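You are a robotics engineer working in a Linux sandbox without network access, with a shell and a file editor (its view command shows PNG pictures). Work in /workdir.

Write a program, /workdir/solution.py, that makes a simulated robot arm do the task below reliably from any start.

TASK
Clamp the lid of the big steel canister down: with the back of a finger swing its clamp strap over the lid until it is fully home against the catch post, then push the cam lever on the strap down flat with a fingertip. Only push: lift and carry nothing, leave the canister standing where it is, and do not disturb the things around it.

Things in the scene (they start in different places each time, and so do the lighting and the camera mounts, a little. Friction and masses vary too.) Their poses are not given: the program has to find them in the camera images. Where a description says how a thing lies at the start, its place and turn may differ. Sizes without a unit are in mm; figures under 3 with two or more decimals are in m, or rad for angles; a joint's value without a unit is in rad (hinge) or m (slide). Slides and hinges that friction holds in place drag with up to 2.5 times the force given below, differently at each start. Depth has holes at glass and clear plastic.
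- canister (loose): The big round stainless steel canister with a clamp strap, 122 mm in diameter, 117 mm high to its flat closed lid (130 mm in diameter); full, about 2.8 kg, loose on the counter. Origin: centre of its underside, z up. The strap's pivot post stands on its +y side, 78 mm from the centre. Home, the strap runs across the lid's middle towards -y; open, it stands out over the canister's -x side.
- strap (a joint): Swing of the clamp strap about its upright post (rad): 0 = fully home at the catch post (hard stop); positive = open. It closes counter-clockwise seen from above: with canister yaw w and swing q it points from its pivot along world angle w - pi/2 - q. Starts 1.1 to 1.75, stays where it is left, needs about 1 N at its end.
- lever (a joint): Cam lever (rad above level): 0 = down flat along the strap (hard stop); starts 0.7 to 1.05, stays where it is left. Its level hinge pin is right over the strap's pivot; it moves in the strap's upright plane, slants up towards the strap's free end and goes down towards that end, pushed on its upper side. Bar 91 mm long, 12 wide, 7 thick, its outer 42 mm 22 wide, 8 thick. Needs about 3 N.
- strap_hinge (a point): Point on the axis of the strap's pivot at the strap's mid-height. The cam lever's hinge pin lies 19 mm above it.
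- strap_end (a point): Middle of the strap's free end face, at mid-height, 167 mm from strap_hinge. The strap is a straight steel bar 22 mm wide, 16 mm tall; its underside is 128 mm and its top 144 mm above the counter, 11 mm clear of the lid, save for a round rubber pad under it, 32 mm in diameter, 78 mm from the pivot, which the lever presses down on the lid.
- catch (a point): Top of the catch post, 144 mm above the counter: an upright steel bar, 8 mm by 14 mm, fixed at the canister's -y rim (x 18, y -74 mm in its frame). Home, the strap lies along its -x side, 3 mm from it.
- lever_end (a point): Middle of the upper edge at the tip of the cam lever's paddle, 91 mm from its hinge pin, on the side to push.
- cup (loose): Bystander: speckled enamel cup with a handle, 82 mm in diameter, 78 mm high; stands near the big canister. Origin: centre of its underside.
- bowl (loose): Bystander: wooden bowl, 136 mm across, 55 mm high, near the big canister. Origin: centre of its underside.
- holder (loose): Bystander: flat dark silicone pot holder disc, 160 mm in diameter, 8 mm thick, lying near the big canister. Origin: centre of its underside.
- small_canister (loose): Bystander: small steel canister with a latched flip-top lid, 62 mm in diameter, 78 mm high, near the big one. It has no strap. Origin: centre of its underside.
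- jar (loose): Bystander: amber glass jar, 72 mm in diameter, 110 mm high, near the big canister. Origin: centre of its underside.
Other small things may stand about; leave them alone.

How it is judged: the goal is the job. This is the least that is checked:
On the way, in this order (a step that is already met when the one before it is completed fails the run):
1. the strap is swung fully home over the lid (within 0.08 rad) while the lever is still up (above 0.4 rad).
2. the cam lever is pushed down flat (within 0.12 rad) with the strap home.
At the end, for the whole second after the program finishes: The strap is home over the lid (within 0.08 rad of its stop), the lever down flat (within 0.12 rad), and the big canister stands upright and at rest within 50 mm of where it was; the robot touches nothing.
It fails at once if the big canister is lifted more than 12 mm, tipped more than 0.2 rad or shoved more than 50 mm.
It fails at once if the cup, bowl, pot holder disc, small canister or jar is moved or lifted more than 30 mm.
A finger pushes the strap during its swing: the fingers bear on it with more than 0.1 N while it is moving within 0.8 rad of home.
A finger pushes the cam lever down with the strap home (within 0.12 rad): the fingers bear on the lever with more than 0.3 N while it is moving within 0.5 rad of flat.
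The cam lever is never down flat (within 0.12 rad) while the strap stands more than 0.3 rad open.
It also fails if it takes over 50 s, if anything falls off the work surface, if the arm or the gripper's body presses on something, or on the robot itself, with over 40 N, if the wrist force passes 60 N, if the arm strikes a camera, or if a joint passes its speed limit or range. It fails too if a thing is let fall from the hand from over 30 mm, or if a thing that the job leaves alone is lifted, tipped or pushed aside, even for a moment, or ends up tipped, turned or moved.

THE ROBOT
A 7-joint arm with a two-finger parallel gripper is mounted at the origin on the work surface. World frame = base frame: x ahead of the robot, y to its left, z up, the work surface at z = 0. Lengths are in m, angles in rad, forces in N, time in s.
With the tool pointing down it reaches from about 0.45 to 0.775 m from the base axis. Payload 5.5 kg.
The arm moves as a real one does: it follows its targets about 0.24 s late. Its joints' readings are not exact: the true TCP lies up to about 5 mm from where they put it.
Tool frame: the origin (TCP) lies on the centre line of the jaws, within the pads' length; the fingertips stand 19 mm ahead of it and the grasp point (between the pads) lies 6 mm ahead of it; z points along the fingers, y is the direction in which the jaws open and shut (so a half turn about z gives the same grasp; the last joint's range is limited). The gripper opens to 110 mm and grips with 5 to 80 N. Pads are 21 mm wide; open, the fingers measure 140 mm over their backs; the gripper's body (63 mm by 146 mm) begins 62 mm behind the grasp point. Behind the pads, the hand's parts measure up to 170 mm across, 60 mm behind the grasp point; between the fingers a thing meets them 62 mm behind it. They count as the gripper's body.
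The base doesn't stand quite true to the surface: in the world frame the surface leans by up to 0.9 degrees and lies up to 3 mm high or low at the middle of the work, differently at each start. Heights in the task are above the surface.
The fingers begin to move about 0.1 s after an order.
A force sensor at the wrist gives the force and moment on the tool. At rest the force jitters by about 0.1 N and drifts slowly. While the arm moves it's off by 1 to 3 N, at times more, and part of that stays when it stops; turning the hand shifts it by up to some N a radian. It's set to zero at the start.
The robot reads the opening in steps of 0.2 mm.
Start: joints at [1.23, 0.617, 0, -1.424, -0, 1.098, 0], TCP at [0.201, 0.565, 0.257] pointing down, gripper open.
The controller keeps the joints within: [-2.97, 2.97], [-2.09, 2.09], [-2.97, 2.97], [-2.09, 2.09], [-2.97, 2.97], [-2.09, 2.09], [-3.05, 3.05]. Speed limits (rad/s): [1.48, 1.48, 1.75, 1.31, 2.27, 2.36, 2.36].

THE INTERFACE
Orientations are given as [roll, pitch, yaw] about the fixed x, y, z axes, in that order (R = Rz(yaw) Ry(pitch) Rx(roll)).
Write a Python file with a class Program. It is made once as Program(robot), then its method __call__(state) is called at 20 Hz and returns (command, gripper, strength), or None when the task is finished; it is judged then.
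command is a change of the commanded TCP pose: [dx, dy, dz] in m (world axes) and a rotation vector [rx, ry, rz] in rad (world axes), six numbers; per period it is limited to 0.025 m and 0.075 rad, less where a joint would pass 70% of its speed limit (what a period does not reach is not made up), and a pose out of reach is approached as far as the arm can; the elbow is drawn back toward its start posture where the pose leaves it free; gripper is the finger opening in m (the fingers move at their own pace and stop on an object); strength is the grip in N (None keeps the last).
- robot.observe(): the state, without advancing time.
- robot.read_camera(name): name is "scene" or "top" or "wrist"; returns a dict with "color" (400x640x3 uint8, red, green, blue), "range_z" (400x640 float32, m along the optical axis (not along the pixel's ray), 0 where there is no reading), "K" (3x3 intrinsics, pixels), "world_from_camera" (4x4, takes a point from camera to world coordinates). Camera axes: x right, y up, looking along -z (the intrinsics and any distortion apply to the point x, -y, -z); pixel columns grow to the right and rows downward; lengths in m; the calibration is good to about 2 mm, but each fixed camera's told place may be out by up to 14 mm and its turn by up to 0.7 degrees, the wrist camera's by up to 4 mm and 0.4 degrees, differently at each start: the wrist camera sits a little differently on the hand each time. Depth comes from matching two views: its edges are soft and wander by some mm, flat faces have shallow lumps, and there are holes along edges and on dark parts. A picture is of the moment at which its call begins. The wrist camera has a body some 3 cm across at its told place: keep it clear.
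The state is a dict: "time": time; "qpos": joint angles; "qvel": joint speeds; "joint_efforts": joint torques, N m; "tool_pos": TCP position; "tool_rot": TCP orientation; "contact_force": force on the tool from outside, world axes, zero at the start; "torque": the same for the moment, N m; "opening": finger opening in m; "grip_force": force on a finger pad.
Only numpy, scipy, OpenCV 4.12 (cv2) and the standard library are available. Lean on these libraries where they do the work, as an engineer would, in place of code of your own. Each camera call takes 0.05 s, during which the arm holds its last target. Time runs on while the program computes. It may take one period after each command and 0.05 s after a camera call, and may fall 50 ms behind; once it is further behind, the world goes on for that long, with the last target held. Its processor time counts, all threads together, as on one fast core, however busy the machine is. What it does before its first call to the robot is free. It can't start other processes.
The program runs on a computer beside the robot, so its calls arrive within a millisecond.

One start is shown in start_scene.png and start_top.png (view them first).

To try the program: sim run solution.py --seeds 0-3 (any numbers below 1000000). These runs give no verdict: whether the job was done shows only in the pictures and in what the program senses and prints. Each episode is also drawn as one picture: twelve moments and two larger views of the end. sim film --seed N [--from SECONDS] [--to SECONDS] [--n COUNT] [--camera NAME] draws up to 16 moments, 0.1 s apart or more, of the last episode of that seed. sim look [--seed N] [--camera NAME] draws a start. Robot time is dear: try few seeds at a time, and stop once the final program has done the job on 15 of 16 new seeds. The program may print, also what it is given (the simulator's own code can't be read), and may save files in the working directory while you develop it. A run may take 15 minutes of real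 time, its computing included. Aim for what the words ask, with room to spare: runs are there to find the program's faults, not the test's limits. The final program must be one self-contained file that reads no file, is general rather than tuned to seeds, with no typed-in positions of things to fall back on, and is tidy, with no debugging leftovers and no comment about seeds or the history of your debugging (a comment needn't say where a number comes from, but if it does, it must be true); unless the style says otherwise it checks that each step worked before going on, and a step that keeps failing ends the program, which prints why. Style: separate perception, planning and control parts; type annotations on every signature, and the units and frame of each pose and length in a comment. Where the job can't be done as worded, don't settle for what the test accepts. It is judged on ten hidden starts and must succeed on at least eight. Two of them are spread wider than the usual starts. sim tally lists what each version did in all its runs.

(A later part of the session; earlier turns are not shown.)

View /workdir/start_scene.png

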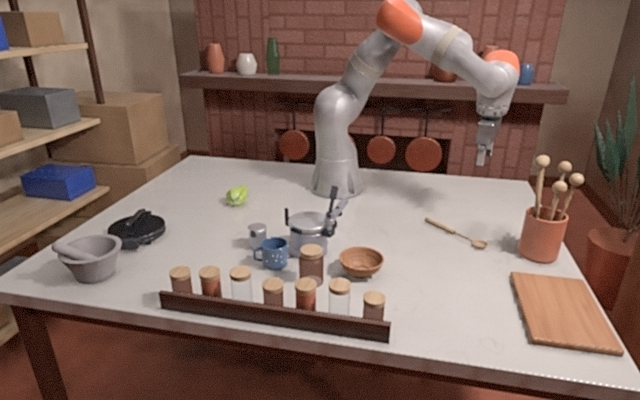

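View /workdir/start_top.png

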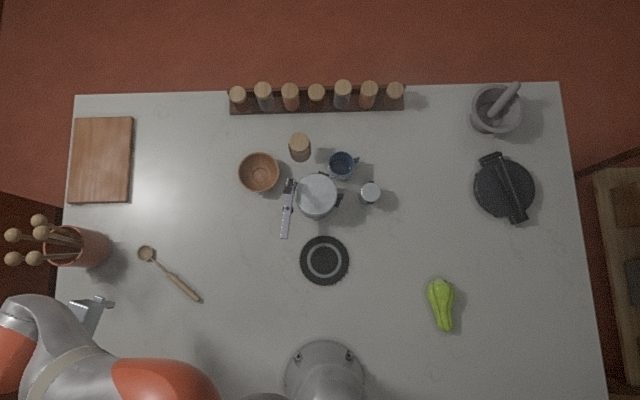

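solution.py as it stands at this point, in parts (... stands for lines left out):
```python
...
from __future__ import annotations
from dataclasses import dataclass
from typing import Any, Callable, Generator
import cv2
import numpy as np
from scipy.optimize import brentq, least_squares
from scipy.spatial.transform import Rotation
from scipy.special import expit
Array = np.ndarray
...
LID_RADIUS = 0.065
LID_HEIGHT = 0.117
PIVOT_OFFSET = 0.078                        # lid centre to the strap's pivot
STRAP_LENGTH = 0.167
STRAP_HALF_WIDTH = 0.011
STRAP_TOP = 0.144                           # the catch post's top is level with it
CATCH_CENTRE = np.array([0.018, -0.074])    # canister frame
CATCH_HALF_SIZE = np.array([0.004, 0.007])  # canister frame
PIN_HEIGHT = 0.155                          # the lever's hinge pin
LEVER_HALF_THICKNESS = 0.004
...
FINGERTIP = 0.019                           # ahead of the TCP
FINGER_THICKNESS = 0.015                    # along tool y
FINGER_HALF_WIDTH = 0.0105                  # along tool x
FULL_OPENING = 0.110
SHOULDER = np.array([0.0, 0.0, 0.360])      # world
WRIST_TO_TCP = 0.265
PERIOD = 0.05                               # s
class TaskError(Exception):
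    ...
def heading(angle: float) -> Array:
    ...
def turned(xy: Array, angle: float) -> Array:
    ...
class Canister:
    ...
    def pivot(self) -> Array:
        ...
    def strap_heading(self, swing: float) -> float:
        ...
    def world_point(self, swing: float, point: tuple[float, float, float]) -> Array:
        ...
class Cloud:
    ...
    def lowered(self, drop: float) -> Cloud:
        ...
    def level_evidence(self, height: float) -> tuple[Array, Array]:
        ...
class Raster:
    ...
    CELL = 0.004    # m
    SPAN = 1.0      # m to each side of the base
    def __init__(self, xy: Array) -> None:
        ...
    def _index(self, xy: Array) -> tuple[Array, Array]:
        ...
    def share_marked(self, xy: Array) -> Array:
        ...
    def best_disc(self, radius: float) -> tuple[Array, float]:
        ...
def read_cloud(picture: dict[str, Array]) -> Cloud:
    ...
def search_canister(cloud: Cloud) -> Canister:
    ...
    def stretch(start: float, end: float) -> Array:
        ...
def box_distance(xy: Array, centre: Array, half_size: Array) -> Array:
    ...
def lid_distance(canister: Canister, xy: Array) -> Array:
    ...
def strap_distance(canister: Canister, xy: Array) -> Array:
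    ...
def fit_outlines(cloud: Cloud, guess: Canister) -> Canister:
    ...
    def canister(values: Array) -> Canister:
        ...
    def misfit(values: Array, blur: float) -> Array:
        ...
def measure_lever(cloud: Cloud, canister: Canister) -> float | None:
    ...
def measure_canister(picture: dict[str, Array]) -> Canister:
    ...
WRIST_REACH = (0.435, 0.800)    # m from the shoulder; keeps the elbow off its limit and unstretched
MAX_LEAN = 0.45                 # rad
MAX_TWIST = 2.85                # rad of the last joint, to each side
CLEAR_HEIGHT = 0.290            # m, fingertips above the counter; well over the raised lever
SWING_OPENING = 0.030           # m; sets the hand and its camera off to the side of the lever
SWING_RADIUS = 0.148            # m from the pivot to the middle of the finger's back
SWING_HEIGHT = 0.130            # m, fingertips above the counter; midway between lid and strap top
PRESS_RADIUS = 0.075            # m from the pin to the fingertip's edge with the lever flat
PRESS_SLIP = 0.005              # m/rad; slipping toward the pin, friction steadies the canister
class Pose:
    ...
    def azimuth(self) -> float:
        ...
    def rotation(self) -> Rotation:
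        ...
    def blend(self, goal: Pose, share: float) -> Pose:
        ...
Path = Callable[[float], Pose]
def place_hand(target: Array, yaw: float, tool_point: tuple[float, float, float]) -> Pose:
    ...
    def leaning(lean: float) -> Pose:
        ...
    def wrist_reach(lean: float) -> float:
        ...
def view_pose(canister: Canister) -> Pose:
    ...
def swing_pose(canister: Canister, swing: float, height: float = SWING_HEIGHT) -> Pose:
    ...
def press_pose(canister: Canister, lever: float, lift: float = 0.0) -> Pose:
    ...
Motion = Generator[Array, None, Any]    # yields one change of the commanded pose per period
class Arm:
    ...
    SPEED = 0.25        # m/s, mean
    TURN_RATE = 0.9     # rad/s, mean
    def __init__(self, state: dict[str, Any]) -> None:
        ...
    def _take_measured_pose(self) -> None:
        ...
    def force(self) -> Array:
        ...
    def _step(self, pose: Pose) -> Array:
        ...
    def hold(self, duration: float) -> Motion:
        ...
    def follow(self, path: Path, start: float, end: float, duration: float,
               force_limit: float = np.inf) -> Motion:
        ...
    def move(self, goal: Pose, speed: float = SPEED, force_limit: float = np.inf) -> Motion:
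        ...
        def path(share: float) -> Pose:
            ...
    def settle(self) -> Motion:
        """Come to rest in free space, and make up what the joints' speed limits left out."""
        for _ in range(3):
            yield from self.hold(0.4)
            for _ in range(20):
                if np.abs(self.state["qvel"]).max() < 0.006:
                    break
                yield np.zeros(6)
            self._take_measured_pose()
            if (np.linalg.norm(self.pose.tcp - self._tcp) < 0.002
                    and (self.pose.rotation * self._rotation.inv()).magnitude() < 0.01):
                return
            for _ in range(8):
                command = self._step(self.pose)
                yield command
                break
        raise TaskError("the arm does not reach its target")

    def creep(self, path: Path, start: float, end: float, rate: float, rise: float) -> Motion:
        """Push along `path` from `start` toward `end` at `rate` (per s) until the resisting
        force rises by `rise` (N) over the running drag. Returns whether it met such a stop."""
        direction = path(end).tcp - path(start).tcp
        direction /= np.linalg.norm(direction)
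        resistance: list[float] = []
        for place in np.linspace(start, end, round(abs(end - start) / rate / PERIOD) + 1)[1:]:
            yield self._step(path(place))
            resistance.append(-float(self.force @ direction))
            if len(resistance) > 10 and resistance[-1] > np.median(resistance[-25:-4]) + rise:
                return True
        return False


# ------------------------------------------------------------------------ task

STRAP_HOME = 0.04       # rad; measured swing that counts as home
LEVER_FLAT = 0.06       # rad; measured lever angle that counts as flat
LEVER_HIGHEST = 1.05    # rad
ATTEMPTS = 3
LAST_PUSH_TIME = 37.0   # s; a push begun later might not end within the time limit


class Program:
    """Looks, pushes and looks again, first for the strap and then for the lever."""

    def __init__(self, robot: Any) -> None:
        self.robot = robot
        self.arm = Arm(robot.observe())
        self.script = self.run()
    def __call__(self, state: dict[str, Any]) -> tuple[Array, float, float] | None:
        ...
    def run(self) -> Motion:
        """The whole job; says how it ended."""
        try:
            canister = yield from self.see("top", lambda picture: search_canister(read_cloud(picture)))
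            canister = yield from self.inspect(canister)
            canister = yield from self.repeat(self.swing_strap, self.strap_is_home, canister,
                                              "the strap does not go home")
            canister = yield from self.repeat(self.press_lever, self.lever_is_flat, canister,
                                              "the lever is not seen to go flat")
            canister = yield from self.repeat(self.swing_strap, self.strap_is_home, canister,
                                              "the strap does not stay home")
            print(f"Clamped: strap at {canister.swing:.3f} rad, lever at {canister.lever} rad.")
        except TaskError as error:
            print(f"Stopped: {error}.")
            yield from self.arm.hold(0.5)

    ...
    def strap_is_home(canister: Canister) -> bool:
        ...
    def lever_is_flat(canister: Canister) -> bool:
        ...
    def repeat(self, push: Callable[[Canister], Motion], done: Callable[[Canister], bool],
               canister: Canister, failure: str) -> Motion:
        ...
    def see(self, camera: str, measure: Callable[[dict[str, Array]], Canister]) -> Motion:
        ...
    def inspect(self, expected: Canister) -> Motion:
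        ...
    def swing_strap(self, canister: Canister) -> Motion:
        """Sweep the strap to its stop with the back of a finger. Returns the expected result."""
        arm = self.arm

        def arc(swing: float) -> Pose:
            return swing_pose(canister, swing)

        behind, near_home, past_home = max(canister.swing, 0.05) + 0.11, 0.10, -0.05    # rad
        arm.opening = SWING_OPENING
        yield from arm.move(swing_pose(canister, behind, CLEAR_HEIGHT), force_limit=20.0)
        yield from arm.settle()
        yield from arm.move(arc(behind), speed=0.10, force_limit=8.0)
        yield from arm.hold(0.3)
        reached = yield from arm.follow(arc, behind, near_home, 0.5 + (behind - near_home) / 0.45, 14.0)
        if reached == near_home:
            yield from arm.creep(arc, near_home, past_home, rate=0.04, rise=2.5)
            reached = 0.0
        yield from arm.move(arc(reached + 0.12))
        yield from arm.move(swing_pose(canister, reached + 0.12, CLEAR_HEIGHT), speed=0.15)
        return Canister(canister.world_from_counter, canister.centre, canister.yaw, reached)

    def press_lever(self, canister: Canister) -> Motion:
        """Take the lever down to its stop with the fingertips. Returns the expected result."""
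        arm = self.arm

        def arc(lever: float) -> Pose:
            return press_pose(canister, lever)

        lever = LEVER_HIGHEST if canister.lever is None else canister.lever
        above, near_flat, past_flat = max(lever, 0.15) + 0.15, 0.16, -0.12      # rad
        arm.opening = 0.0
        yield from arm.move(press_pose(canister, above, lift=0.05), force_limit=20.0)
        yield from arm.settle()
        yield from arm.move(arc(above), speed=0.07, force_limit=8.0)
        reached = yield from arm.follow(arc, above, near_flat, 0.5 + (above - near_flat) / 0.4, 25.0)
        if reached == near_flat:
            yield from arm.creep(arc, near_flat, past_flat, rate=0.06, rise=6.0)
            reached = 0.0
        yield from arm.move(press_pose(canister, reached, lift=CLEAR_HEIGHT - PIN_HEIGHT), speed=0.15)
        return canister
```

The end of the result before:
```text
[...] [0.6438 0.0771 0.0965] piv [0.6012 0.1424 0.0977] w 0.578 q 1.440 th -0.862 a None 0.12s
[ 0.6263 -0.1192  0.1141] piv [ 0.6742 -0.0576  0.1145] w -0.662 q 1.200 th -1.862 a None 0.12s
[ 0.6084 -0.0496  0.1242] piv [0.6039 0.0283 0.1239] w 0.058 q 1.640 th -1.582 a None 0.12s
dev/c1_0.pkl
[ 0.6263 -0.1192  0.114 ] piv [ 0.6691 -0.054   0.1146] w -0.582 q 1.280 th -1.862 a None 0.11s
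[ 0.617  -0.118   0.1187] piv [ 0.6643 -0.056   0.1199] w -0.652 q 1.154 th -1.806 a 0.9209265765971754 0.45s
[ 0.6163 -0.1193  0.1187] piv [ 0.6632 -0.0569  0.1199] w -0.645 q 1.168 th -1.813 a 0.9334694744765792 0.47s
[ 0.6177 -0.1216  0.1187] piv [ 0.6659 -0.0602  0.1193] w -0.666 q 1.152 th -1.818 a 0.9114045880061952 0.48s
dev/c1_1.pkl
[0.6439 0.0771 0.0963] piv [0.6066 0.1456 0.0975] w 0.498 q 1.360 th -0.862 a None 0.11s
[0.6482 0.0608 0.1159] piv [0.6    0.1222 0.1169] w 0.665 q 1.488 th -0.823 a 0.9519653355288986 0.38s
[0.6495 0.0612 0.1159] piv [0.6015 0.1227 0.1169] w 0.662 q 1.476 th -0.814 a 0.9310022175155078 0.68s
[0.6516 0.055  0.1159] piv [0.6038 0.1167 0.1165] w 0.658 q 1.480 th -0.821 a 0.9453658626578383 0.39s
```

```bash
cd /workdir; python3 - <<'E'
s=open('solution.py').read()
s=s.replace("""            for _ in range(8):
                command = self._step(self.pose)
                yield command
                break
""","""            yield self._step(self.pose)
""")
open('solution.py','w').write(s)
E
cat > dev/tail.py <<'E'

import pickle, os
_Base = Program
class _R:
    def __init__(s, r): s.r=r; s.pics=[]
    def observe(s): return s.r.observe()
    def read_camera(s,n):
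        p=s.r.read_camera(n); s.pics.append((n,p)); return p
_creep=Arm.creep
def creep(self,path,start,end,rate,rise):
    t=self.state['time']; last=[start]
    def p2(x): last[0]=x; return path(x)
    r=yield from _creep(self,p2,start,end,rate,rise)
    print(f'  creep {t:.2f}-{self.state["time"]:.2f} stop={r} at {last[0]:.3f}'); self.__dict__.setdefault('creeps',[]).append((t,self.state['time'],path(end).tcp-path(start).tcp))
    return r
Arm.creep=creep
class Program(_Base):
    def __init__(s, robot):
        super().__init__(_R(robot)); s.log=[]; s.seen=[]
    def see(s,cam,m):
        c=yield from super().see(cam,m); s.seen.append(c.__dict__)
        print(f'  t={s.arm.state["time"]:.1f} {cam} c={np.round(c.world_point(0,(.078,0,.117))*1000,1)} w={c.yaw:.3f} q={c.swing:.3f} a={c.lever and round(c.lever,3)}')
        return c
    def __call__(s, st):
        r=super().__call__(st); s.log.append(dict(st,cmd=s.arm.pose.tcp,lean=s.arm.pose.lean))
        if r is None:
            Q=np.array([l['qpos'] for l in s.log])
            tag='%d_%d'%tuple(np.round(s.seen[0]['centre']*1000))+'_%d'%round(s.seen[0]['yaw']*100)
            print('  tag',tag,'max|q|',np.abs(Q).max(0).round(2),'lean',round(max(abs(l['lean']) for l in s.log),2))
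            pickle.dump(dict(log=s.log,pics=s.robot.pics,seen=s.seen,creeps=s.arm.__dict__.get('creeps')),open(f'/workdir/dev/r_{tag}.pkl','wb'))
        return r
E
cat solution.py dev/tail.py > dev/logged.py; sim run dev/logged.py --seeds 0-1
```

```text
seed 0: ran (29.77 s, 0.23 s of it while the program computed)
  peaks (forces smoothed over 0.04 s; joint_speed as a share of its limit): {'wrist_N': 14.49, 'joint_speed': 0.39}
  printed:
      t=0.0 top c=[ 626.3 -119.2  114. ] w=-0.582 q=1.280 a=None
      t=4.3 wrist c=[ 616.3 -117.9  118.4] w=-0.647 q=1.165 a=0.933
      creep 11.22-14.97 stop=False at -0.050
      t=17.7 wrist c=[ 617.1 -123.1  119.2] w=-0.610 q=0.004 a=0.967
      creep 23.23-26.33 stop=True at -0.027
      t=28.3 wrist c=[ 617.4 -122.9  119.3] w=-0.599 q=0.005 a=-0.003
    Clamped: strap at 0.005 rad, lever at -0.002698373852412901 rad.
      tag 626_-118_-58 max|q| [1.23 0.78 0.33 1.78 0.17 1.28 1.25] lean 0.0
seed 1: ran (30.68 s, 0.23 s of it while the program computed)
  peaks (forces smoothed over 0.04 s; joint_speed as a share of its limit): {'wrist_N': 13.68, 'joint_speed': 0.54}
  printed:
      t=0.0 top c=[643.9  77.1  96.3] w=0.498 q=1.360 a=None
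      t=3.9 wrist c=[648.5  60.1 115.8] w=0.654 q=1.471 a=0.938
      creep 11.55-15.30 stop=False at -0.050
      t=18.6 wrist c=[652.   56.1 116.2] w=0.725 q=0.009 a=0.975
      creep 24.12-27.27 stop=True at -0.030
      t=29.3 wrist c=[651.8  56.3 116.3] w=0.724 q=0.004 a=-0.004
    Clamped: strap at 0.004 rad, lever at -0.003694135197734441 rad.
      tag 642_78_50 max|q| [1.23 0.89 0.19 1.93 0.17 1.37 2.28] lean 0.0
seed 0 drawn, picture: /workdir/pics/film_8_0.png
seed 1 drawn, picture: /workdir/pics/film_8_1.png
2 run
```

```bash
cd /workdir; cat > dev/pl.py <<'E'
import pickle,sys,numpy as np,cv2
rows=[]
for f in sys.argv[1:]:
    d=pickle.load(open(f,'rb'));L=d['log'];t=np.array([l['time'] for l in L]);F=np.array([l['contact_force'] for l in L]);M=np.array([l['torque'] for l in L])
    im=np.full((360,1800,3),255,'u1');X=lambda t:((t-6)*70).astype(int);Y=lambda f:(250-f*15).astype(int)
    for k in range(-6,17,2): cv2.line(im,(0,250-k*15),(1800,250-k*15),(200,200,200) if k else (0,0,0)); cv2.putText(im,str(k),(0,250-k*15),0,.4,(0,0,0))
    for k in range(6,32): cv2.putText(im,str(k),((k-6)*70,355),0,.4,(0,0,0))
    for j,c in enumerate([(0,0,255),(0,160,0),(255,0,0)]): cv2.polylines(im,[np.c_[X(t),Y(F[:,j])].astype('i4')],False,c)
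    for a,b,dr in d['creeps']:
        m=(t>a-1)&(t<b+1); r=-F[m]@dr/np.linalg.norm(dr); cv2.polylines(im,[np.c_[X(t[m]),Y(r)].astype('i4')],False,(0,0,0),2)
        for x in (a,b): cv2.line(im,(int((x-6)*70),0),(int((x-6)*70),360),(255,0,255))
    rows.append(im)
cv2.imwrite('dev/v.png',np.vstack(rows))
E
python3 dev/pl.py dev/r_626*.pkl dev/r_642*.pkl
```

View /workdir/dev/v.png

View /workdir/pics/film_8_0.png

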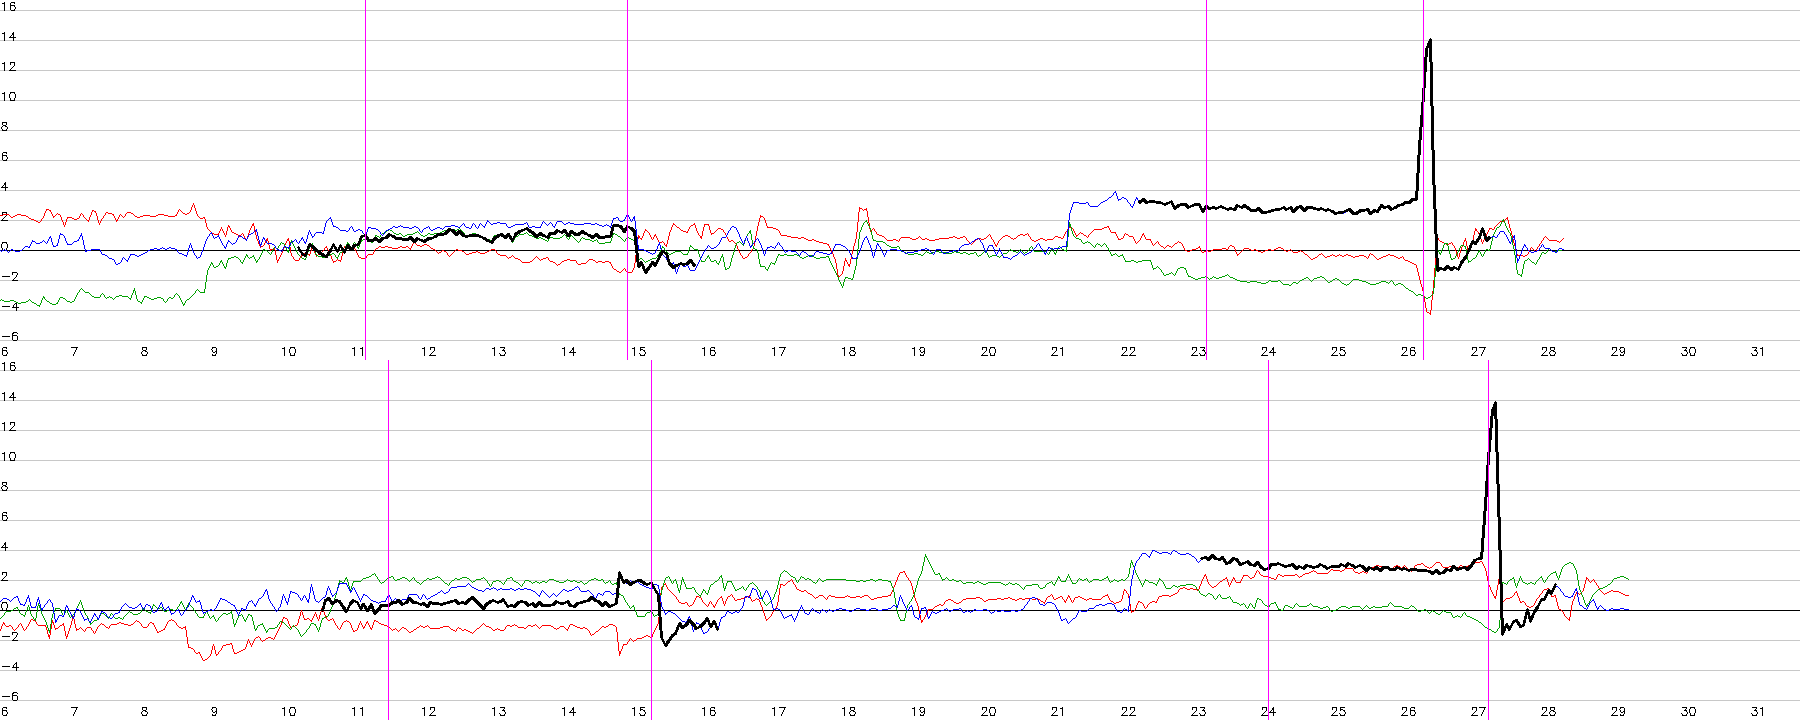

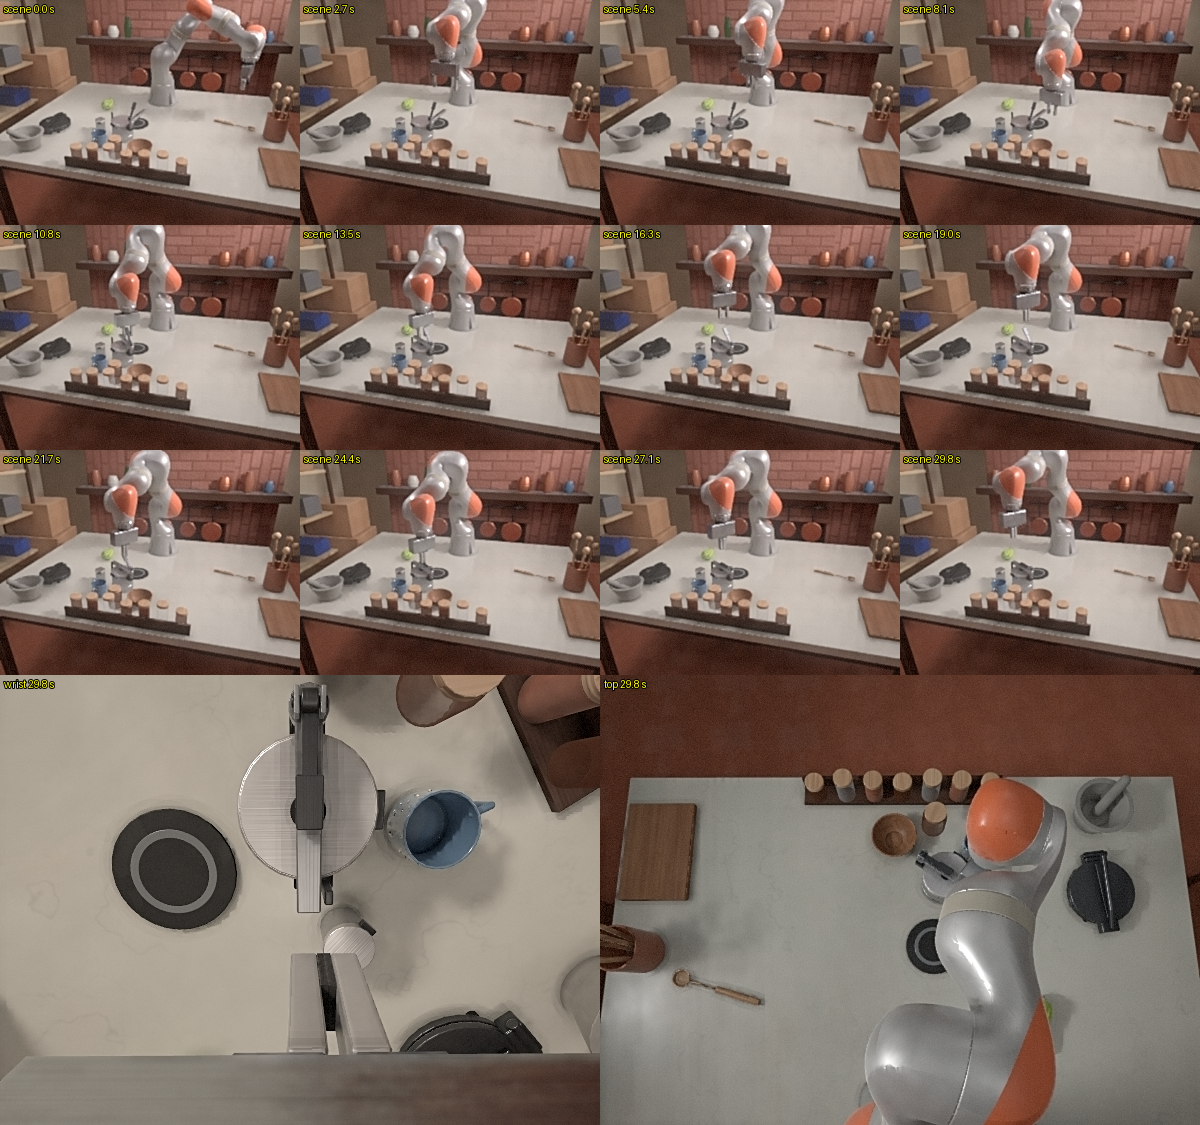

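```bash
cd /workdir; python3 - <<'E'
s=open('solution.py').read()
def rep(a,b):
    global s
    assert s.count(a)==1,a
    s=s.replace(a,b)
rep('''        """Push along `path` from `start` toward `end` at `rate` (per s) until the resisting
        force rises by `rise` (N) over the running drag. Returns whether it met such a stop."""
        direction = path(end).tcp - path(start).tcp
        direction /= np.linalg.norm(direction)
        resistance: list[float] = []
        for place in np.linspace(start, end, round(abs(end - start) / rate / PERIOD) + 1)[1:]:
            yield self._step(path(place))
            resistance.append(-float(self.force @ direction))
            if len(resistance) > 10 and resistance[-1] > np.median(resistance[-25:-4]) + rise:
                return True
        return False
''','''        """Push along `path` from `start` to `end` at `rate` (per s), but no further than a
        stop: a rise of the resisting force by `rise` (N) over the running drag."""
        direction = path(end).tcp - path(start).tcp
        direction /= np.linalg.norm(direction)
        resistance: list[float] = []
        for place in np.linspace(start, end, round(abs(end - start) / rate / PERIOD) + 1)[1:]:
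            yield self._step(path(place))
            resistance.append(-float(self.force @ direction))
            if len(resistance) > 10 and min(resistance[-2:]) > np.median(resistance[-18:-4]) + rise:
                return
''')
rep("STRAP_HOME = 0.04 ","STRAP_HOME = 0.035")
rep("LEVER_HIGHEST = 1.05    # rad\n","""LEVER_HIGHEST = 1.05    # rad
STRAP_STOP_RISE = 0.8   # N; small, since the loose canister soon gives way
LEVER_STOP_RISE = 2.5   # N
STRAP_MOST_DRAG = 3.0   # N at SWING_RADIUS
LEVER_MOST_DRAG = 9.0   # N at PRESS_RADIUS
""")
rep("+ 0.11, 0.10, -0.05    # rad\n","""+ 0.11, 0.09, -0.06    # rad
        # If the finger first meets the strap while creeping, its drag is not the stop.
        rise = STRAP_STOP_RISE + (STRAP_MOST_DRAG if canister.swing < 2 * near_home else 0.0)
""")
rep("rate=0.04, rise=2.5","rate=0.045, rise=rise")
rep("+ 0.15, 0.16, -0.12      # rad\n","""+ 0.15, 0.13, -0.12      # rad
        rise = LEVER_STOP_RISE + (LEVER_MOST_DRAG if lever < 2 * near_flat else 0.0)
""")
rep("rate=0.06, rise=6.0","rate=0.06, rise=rise")
rep("""            print(f"Clamped: strap at {canister.swing:.3f} rad, lever at {canister.lever} rad.")""",
"""            if not self.lever_is_flat(canister):
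                raise TaskError("the lever does not stay flat")
            print(f"Clamped: strap at {canister.swing:.3f} rad, lever at {canister.lever:.3f} rad.")""")
open('solution.py','w').write(s)
E
sed -i 's/ stop={r} at/ at/' dev/tail.py; rm dev/r_*; cat solution.py dev/tail.py > dev/logged.py; sim run dev/logged.py --seeds 2-7;  python3 dev/pl.py $(ls -tr dev/r_*.pkl); ls -tr dev/r_*
```

View /workdir/dev/v.png

```text
seed 2: ran (29.72 s, 0.17 s of it while the program computed)
  peaks (forces smoothed over 0.04 s; joint_speed as a share of its limit): {'wrist_N': 14.97, 'joint_speed': 0.37}
  printed:
      t=0.0 top c=[605.1  24.5 122.9] w=-0.542 q=1.440 a=None
      t=3.8 wrist c=[593.1  24.  116.9] w=-0.473 q=1.480 a=0.941
      creep 11.43-14.73 at -0.058
      t=18.0 wrist c=[595.8  19.3 117.4] w=-0.420 q=0.006 a=0.995
      creep 23.63-26.23 at -0.027
      t=28.3 wrist c=[596.3  18.6 117.3] w=-0.417 q=0.007 a=-0.006
    Clamped: strap at 0.007 rad, lever at -0.006 rad.
      tag 606_26_-54 max|q| [1.23 0.72 0.35 1.88 0.17 1.23 1.22] lean 0.0
seed 3: ran (30.72 s, 0.28 s of it while the program computed)
  peaks (forces smoothed over 0.04 s; joint_speed as a share of its limit): {'wrist_N': 16.69, 'joint_speed': 0.42}
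  printed:
      t=0.0 top c=[608.5 -45.6 124.1] w=-0.102 q=1.440 a=None
      t=4.0 wrist c=[608.6 -37.7 117.3] w=-0.057 q=1.491 a=0.991
      creep 11.72-15.07 at -0.060
      t=18.3 wrist c=[610.8 -39.7 118. ] w=0.045 q=0.007 a=1.025
      creep 24.15-27.20 at -0.054
      t=29.2 wrist c=[610.4 -40.4 118. ] w=0.043 q=0.005 a=-0.004
    Clamped: strap at 0.005 rad, lever at -0.004 rad.
      tag 610_-46_-10 max|q| [1.23 0.74 0.31 1.94 0.17 1.24 1.78] lean 0.0
seed 4: ran (29.27 s, 0.17 s of it while the program computed)
  peaks (forces smoothed over 0.04 s; joint_speed as a share of its limit): {'wrist_N': 13.07, 'joint_speed': 0.4}
  printed:
      t=0.0 top c=[615.2 -62.1 103.8] w=-0.502 q=1.720 a=None
      t=4.0 wrist c=[624.  -65.8 115.3] w=-0.530 q=1.678 a=0.862
      creep 12.07-15.42 at -0.060
      t=18.7 wrist c=[624.5 -67.4 116.2] w=-0.424 q=0.011 a=0.908
      creep 24.07-25.82 at 0.025
      t=27.8 wrist c=[624.3 -67.5 116.2] w=-0.414 q=0.006 a=-0.003
    Clamped: strap at 0.006 rad, lever at -0.003 rad.
      tag 614_-62_-50 max|q| [1.23 0.78 0.38 1.79 0.2  1.26 1.34] lean 0.0
seed 5: ran (40.02 s, 0.27 s of it while the program computed)
  peaks (forces smoothed over 0.04 s; joint_speed as a share of its limit): {'wrist_N': 17.37, 'joint_speed': 0.39}
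  printed:
      t=0.0 top c=[570.2  12.4 103.8] w=-0.142 q=1.520 a=None
      t=3.8 wrist c=[573.9  10.9 114.4] w=-0.295 q=1.393 a=0.824
      creep 11.22-14.57 at -0.060
      t=17.8 wrist c=[592.5  -1.2 114.7] w=0.227 q=0.311 a=0.846
      creep 22.82-26.17 at -0.060
      t=28.9 wrist c=[595.1  -0.7 114.8] w=0.344 q=0.008 a=0.85
      creep 34.33-36.58 at -0.006
      t=38.6 wrist c=[595.1  -0.8 114.8] w=0.341 q=0.005 a=-0.002
    Clamped: strap at 0.005 rad, lever at -0.002 rad.
      tag 570_14_-14 max|q| [1.23 0.73 0.33 1.97 0.17 1.23 2.01] lean 0.0
seed 6: ran (30.09 s, 0.34 s of it while the program computed)
  peaks (forces smoothed over 0.04 s; joint_speed as a share of its limit): {'wrist_N': 13.9, 'joint_speed': 0.4}
  printed:
      t=0.0 top c=[583.  -73.5 116.5] w=-0.142 q=1.440 a=None
      t=4.1 wrist c=[582.5 -71.7 122.3] w=-0.194 q=1.336 a=0.976
      creep 11.52-14.12 at -0.026
      t=17.4 wrist c=[584.3 -73.7 123. ] w=-0.161 q=0.010 a=1.008
      creep 23.18-26.57 at -0.075
      t=28.7 wrist c=[584.  -73.7 123. ] w=-0.162 q=0.003 a=-0.007
    Clamped: strap at 0.003 rad, lever at -0.007 rad.
      tag 582_-74_-14 max|q| [1.23 0.69 0.33 1.98 0.15 1.21 1.64] lean 0.0
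seed 7: ran (27.76 s, 0.26 s of it while the program computed)
  peaks (forces smoothed over 0.04 s; joint_speed as a share of its limit): {'wrist_N': 18.47, 'joint_speed': 0.43}
  printed:
      t=0.0 top c=[480.  200.5 115.6] w=-0.342 q=1.200 a=None
      t=3.0 wrist c=[477.8 203.2 120.9] w=-0.460 q=1.072 a=0.741
      creep 9.75-13.00 at -0.056
      t=16.2 wrist c=[478.3 200.4 121.6] w=-0.413 q=-0.004 a=0.768
      creep 21.32-24.07 at -0.036
      t=26.3 wrist c=[478.6 200.1 121.7] w=-0.407 q=-0.002 a=-0.005
    Clamped: strap at -0.002 rad, lever at -0.005 rad.
      tag 482_202_-34 max|q| [1.23 0.62 0.29 2.02 0.12 1.13 0.87] lean 0.01
seed 2 drawn, picture: /workdir/pics/film_14_2.png
seed 3 drawn, picture: /workdir/pics/film_14_3.png
seed 4 drawn, picture: /workdir/pics/film_14_4.png
seed 5 drawn, picture: /workdir/pics/film_14_5.png
seed 6 drawn, picture: /workdir/pics/film_14_6.png
seed 7 drawn, picture: /workdir/pics/film_14_7.png
6 run
dev/r_610_-46_-10.pkl
dev/r_614_-62_-50.pkl
dev/r_606_26_-54.pkl
dev/r_570_14_-14.pkl
dev/r_482_202_-34.pkl
dev/r_582_-74_-14.pkl
```

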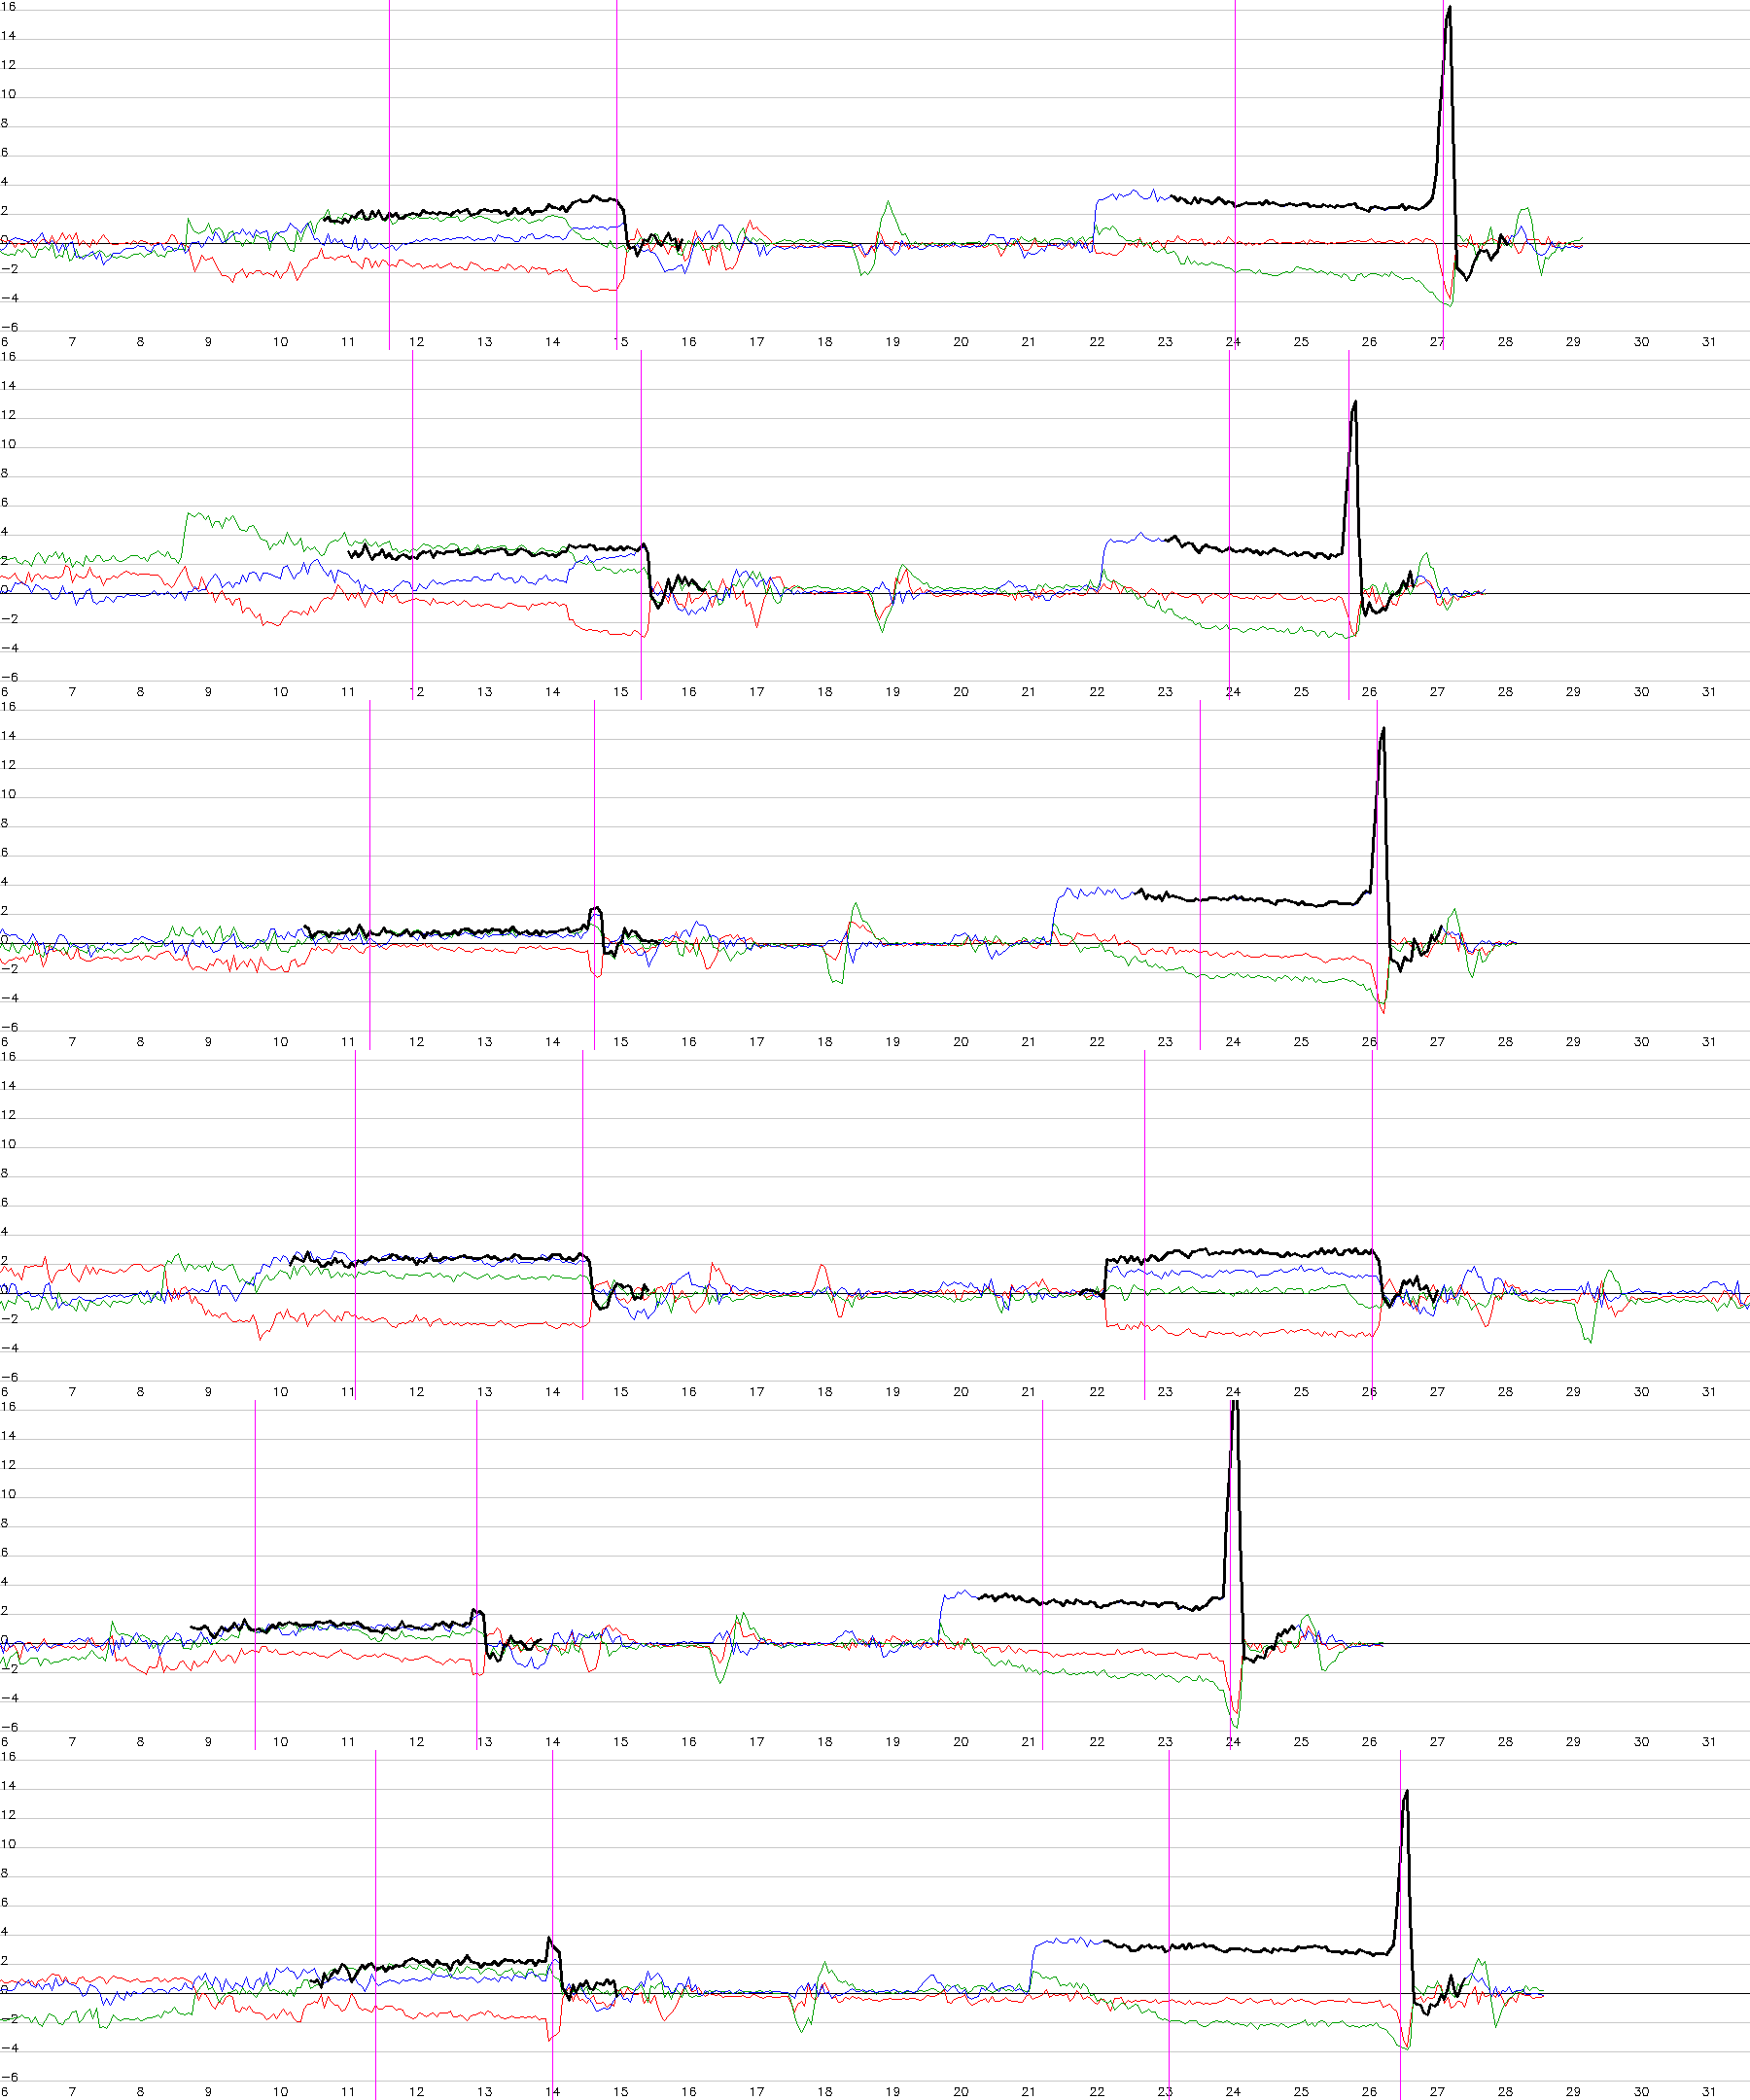

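```bash
cd /workdir; cat > dev/pf.py <<'E'
import pickle,sys,numpy as np,cv2
from scipy.spatial.transform import Rotation as Rot
rows=[]
for f in sys.argv[1:]:
    d=pickle.load(open(f,'rb'));L=d['log'];t=np.array([l['time'] for l in L]);F=np.array([l['contact_force'] for l in L]);P=np.array([l['tool_pos'] for l in L])
    R=Rot.from_euler('xyz',[l['tool_rot'] for l in L]).as_matrix()
    free=P[:,2]>.275
    A=np.concatenate([R-R[0],np.tile(np.eye(3),(len(R),1,1))*(t>2)[:,None,None]],2)
    b=np.linalg.lstsq(A[free].reshape(-1,6),F[free].ravel(),rcond=None)[0]
    G=np.einsum('nij,ni->nj',R,F-A@b)  # tool frame force on the finger
    im=np.full((300,1500,3),255,'u1');X=lambda t:((t-6)*120).astype(int);Y=lambda f:(180-f*35).astype(int)
    for k in range(-3,6): cv2.line(im,(0,180-k*35),(1800,180-k*35),(200,200,200) if k else (0,0,0)); cv2.putText(im,str(k),(0,180-k*35),0,.4,(0,0,0))
    for k in range(6,19): cv2.putText(im,str(k),((k-6)*120,295),0,.4,(0,0,0))
    cv2.putText(im,f+'  T(inward) red, N green, D blue',(100,20),0,.5,(0,0,0))
    for j,c in enumerate([(0,0,255),(0,160,0),(255,0,0)]): cv2.polylines(im,[np.c_[X(t),Y(G[:,j]*(1,1,-1)[j])].astype('i4')],False,c)
    for a,b,dr in d['creeps']:
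        for x in (a,b): cv2.line(im,(int((x-6)*120),0),(int((x-6)*120),360),(255,0,255))
    rows.append(im)
cv2.imwrite('dev/v.png',np.vstack(rows))
E
python3 dev/pf.py $(ls -tr dev/r_*.pkl); sim film --seed 5 --from 8 --to 15 --n 12 --camera wrist
```

View /workdir/dev/v.png

```text
picture: /workdir/pics/part_0_5.png
```

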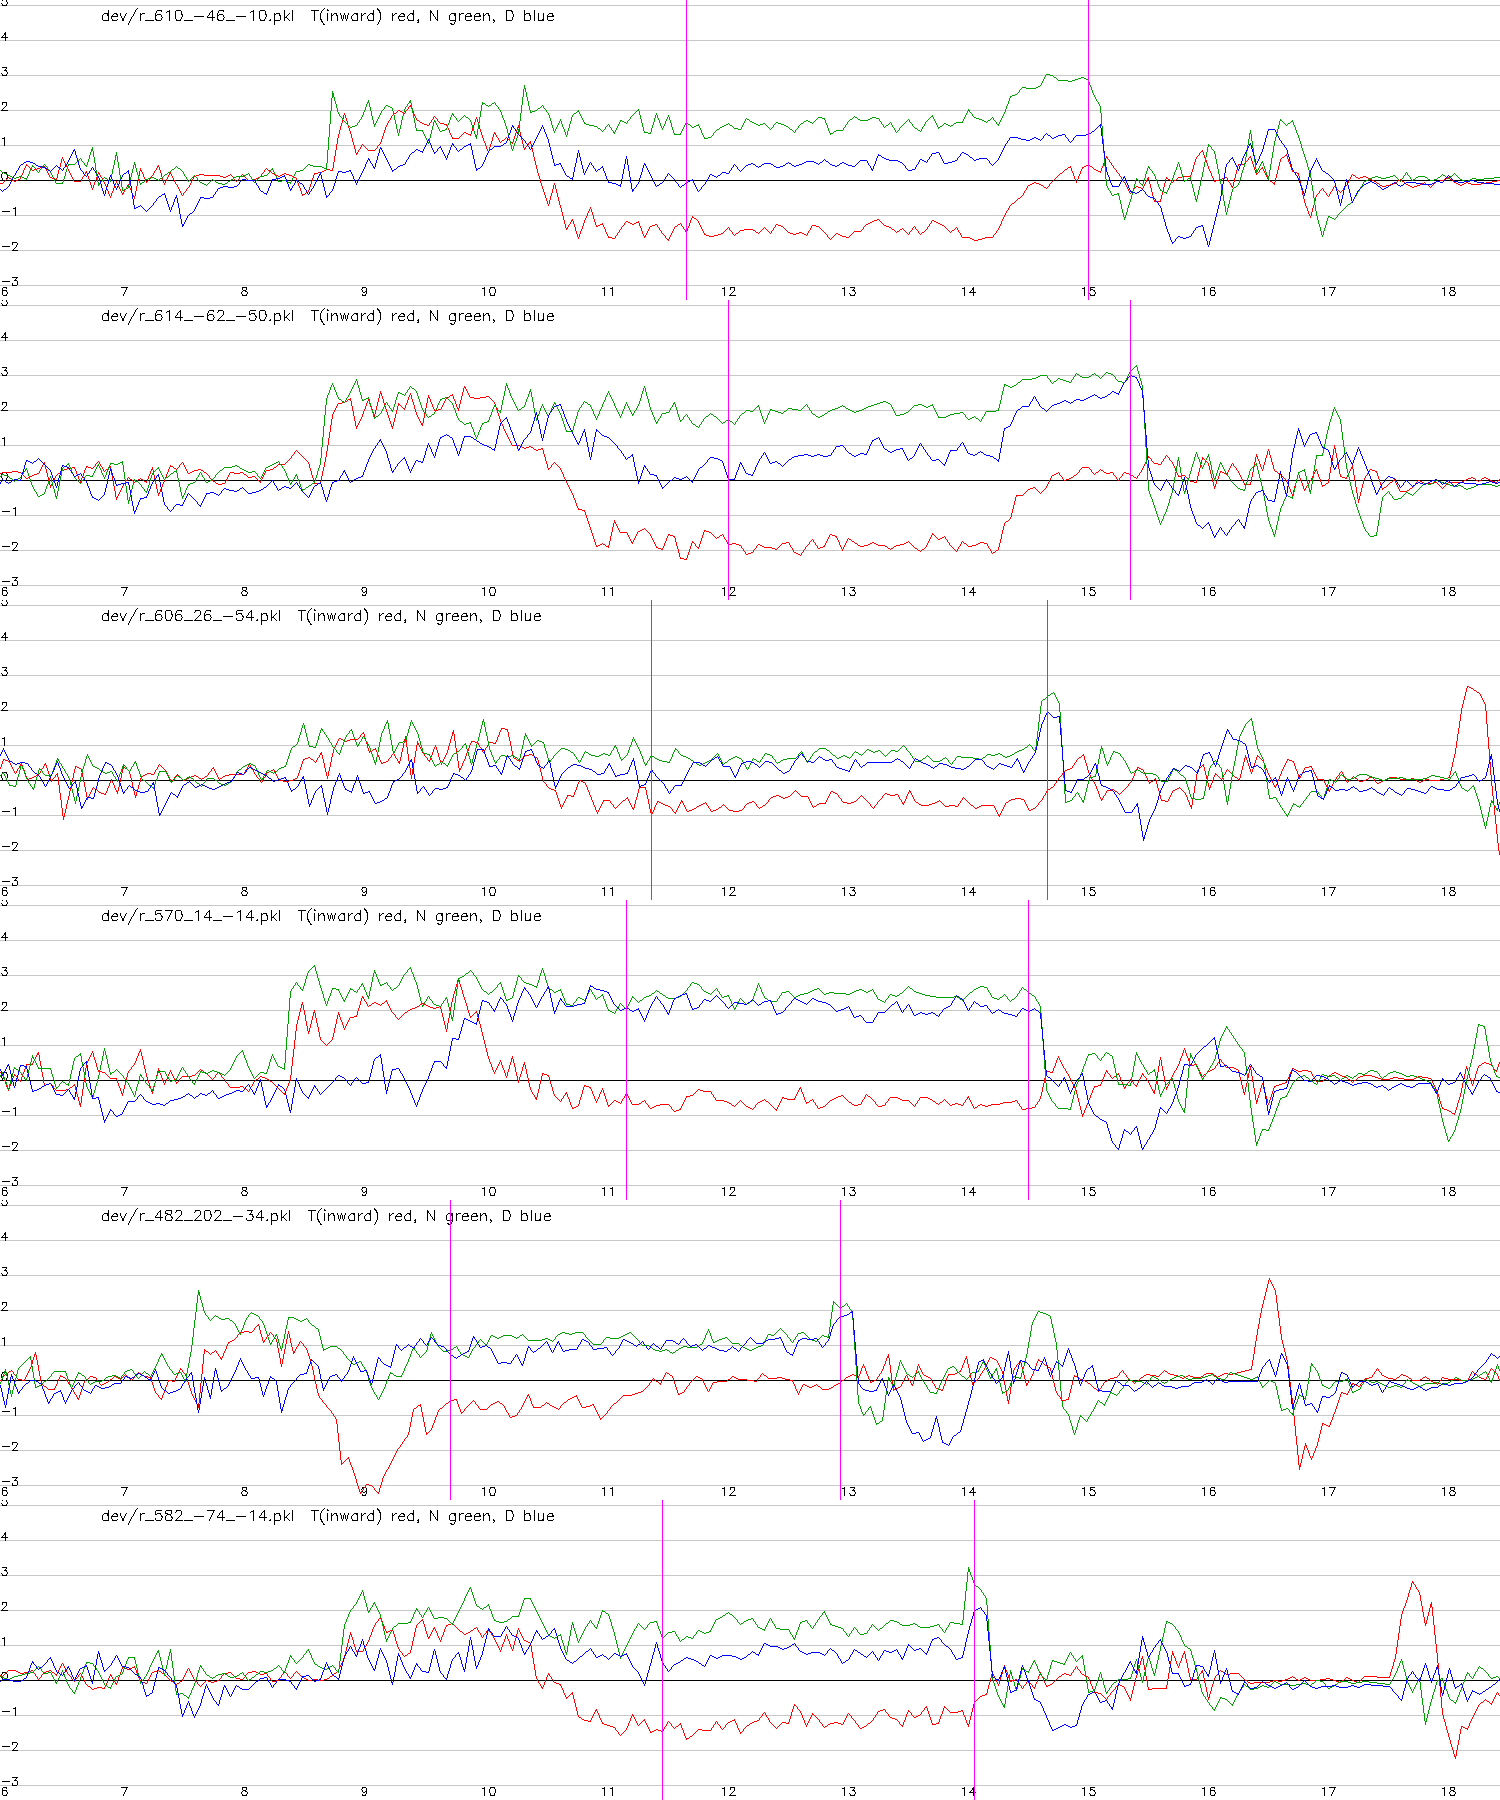

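View /workdir/pics/part_0_5.png

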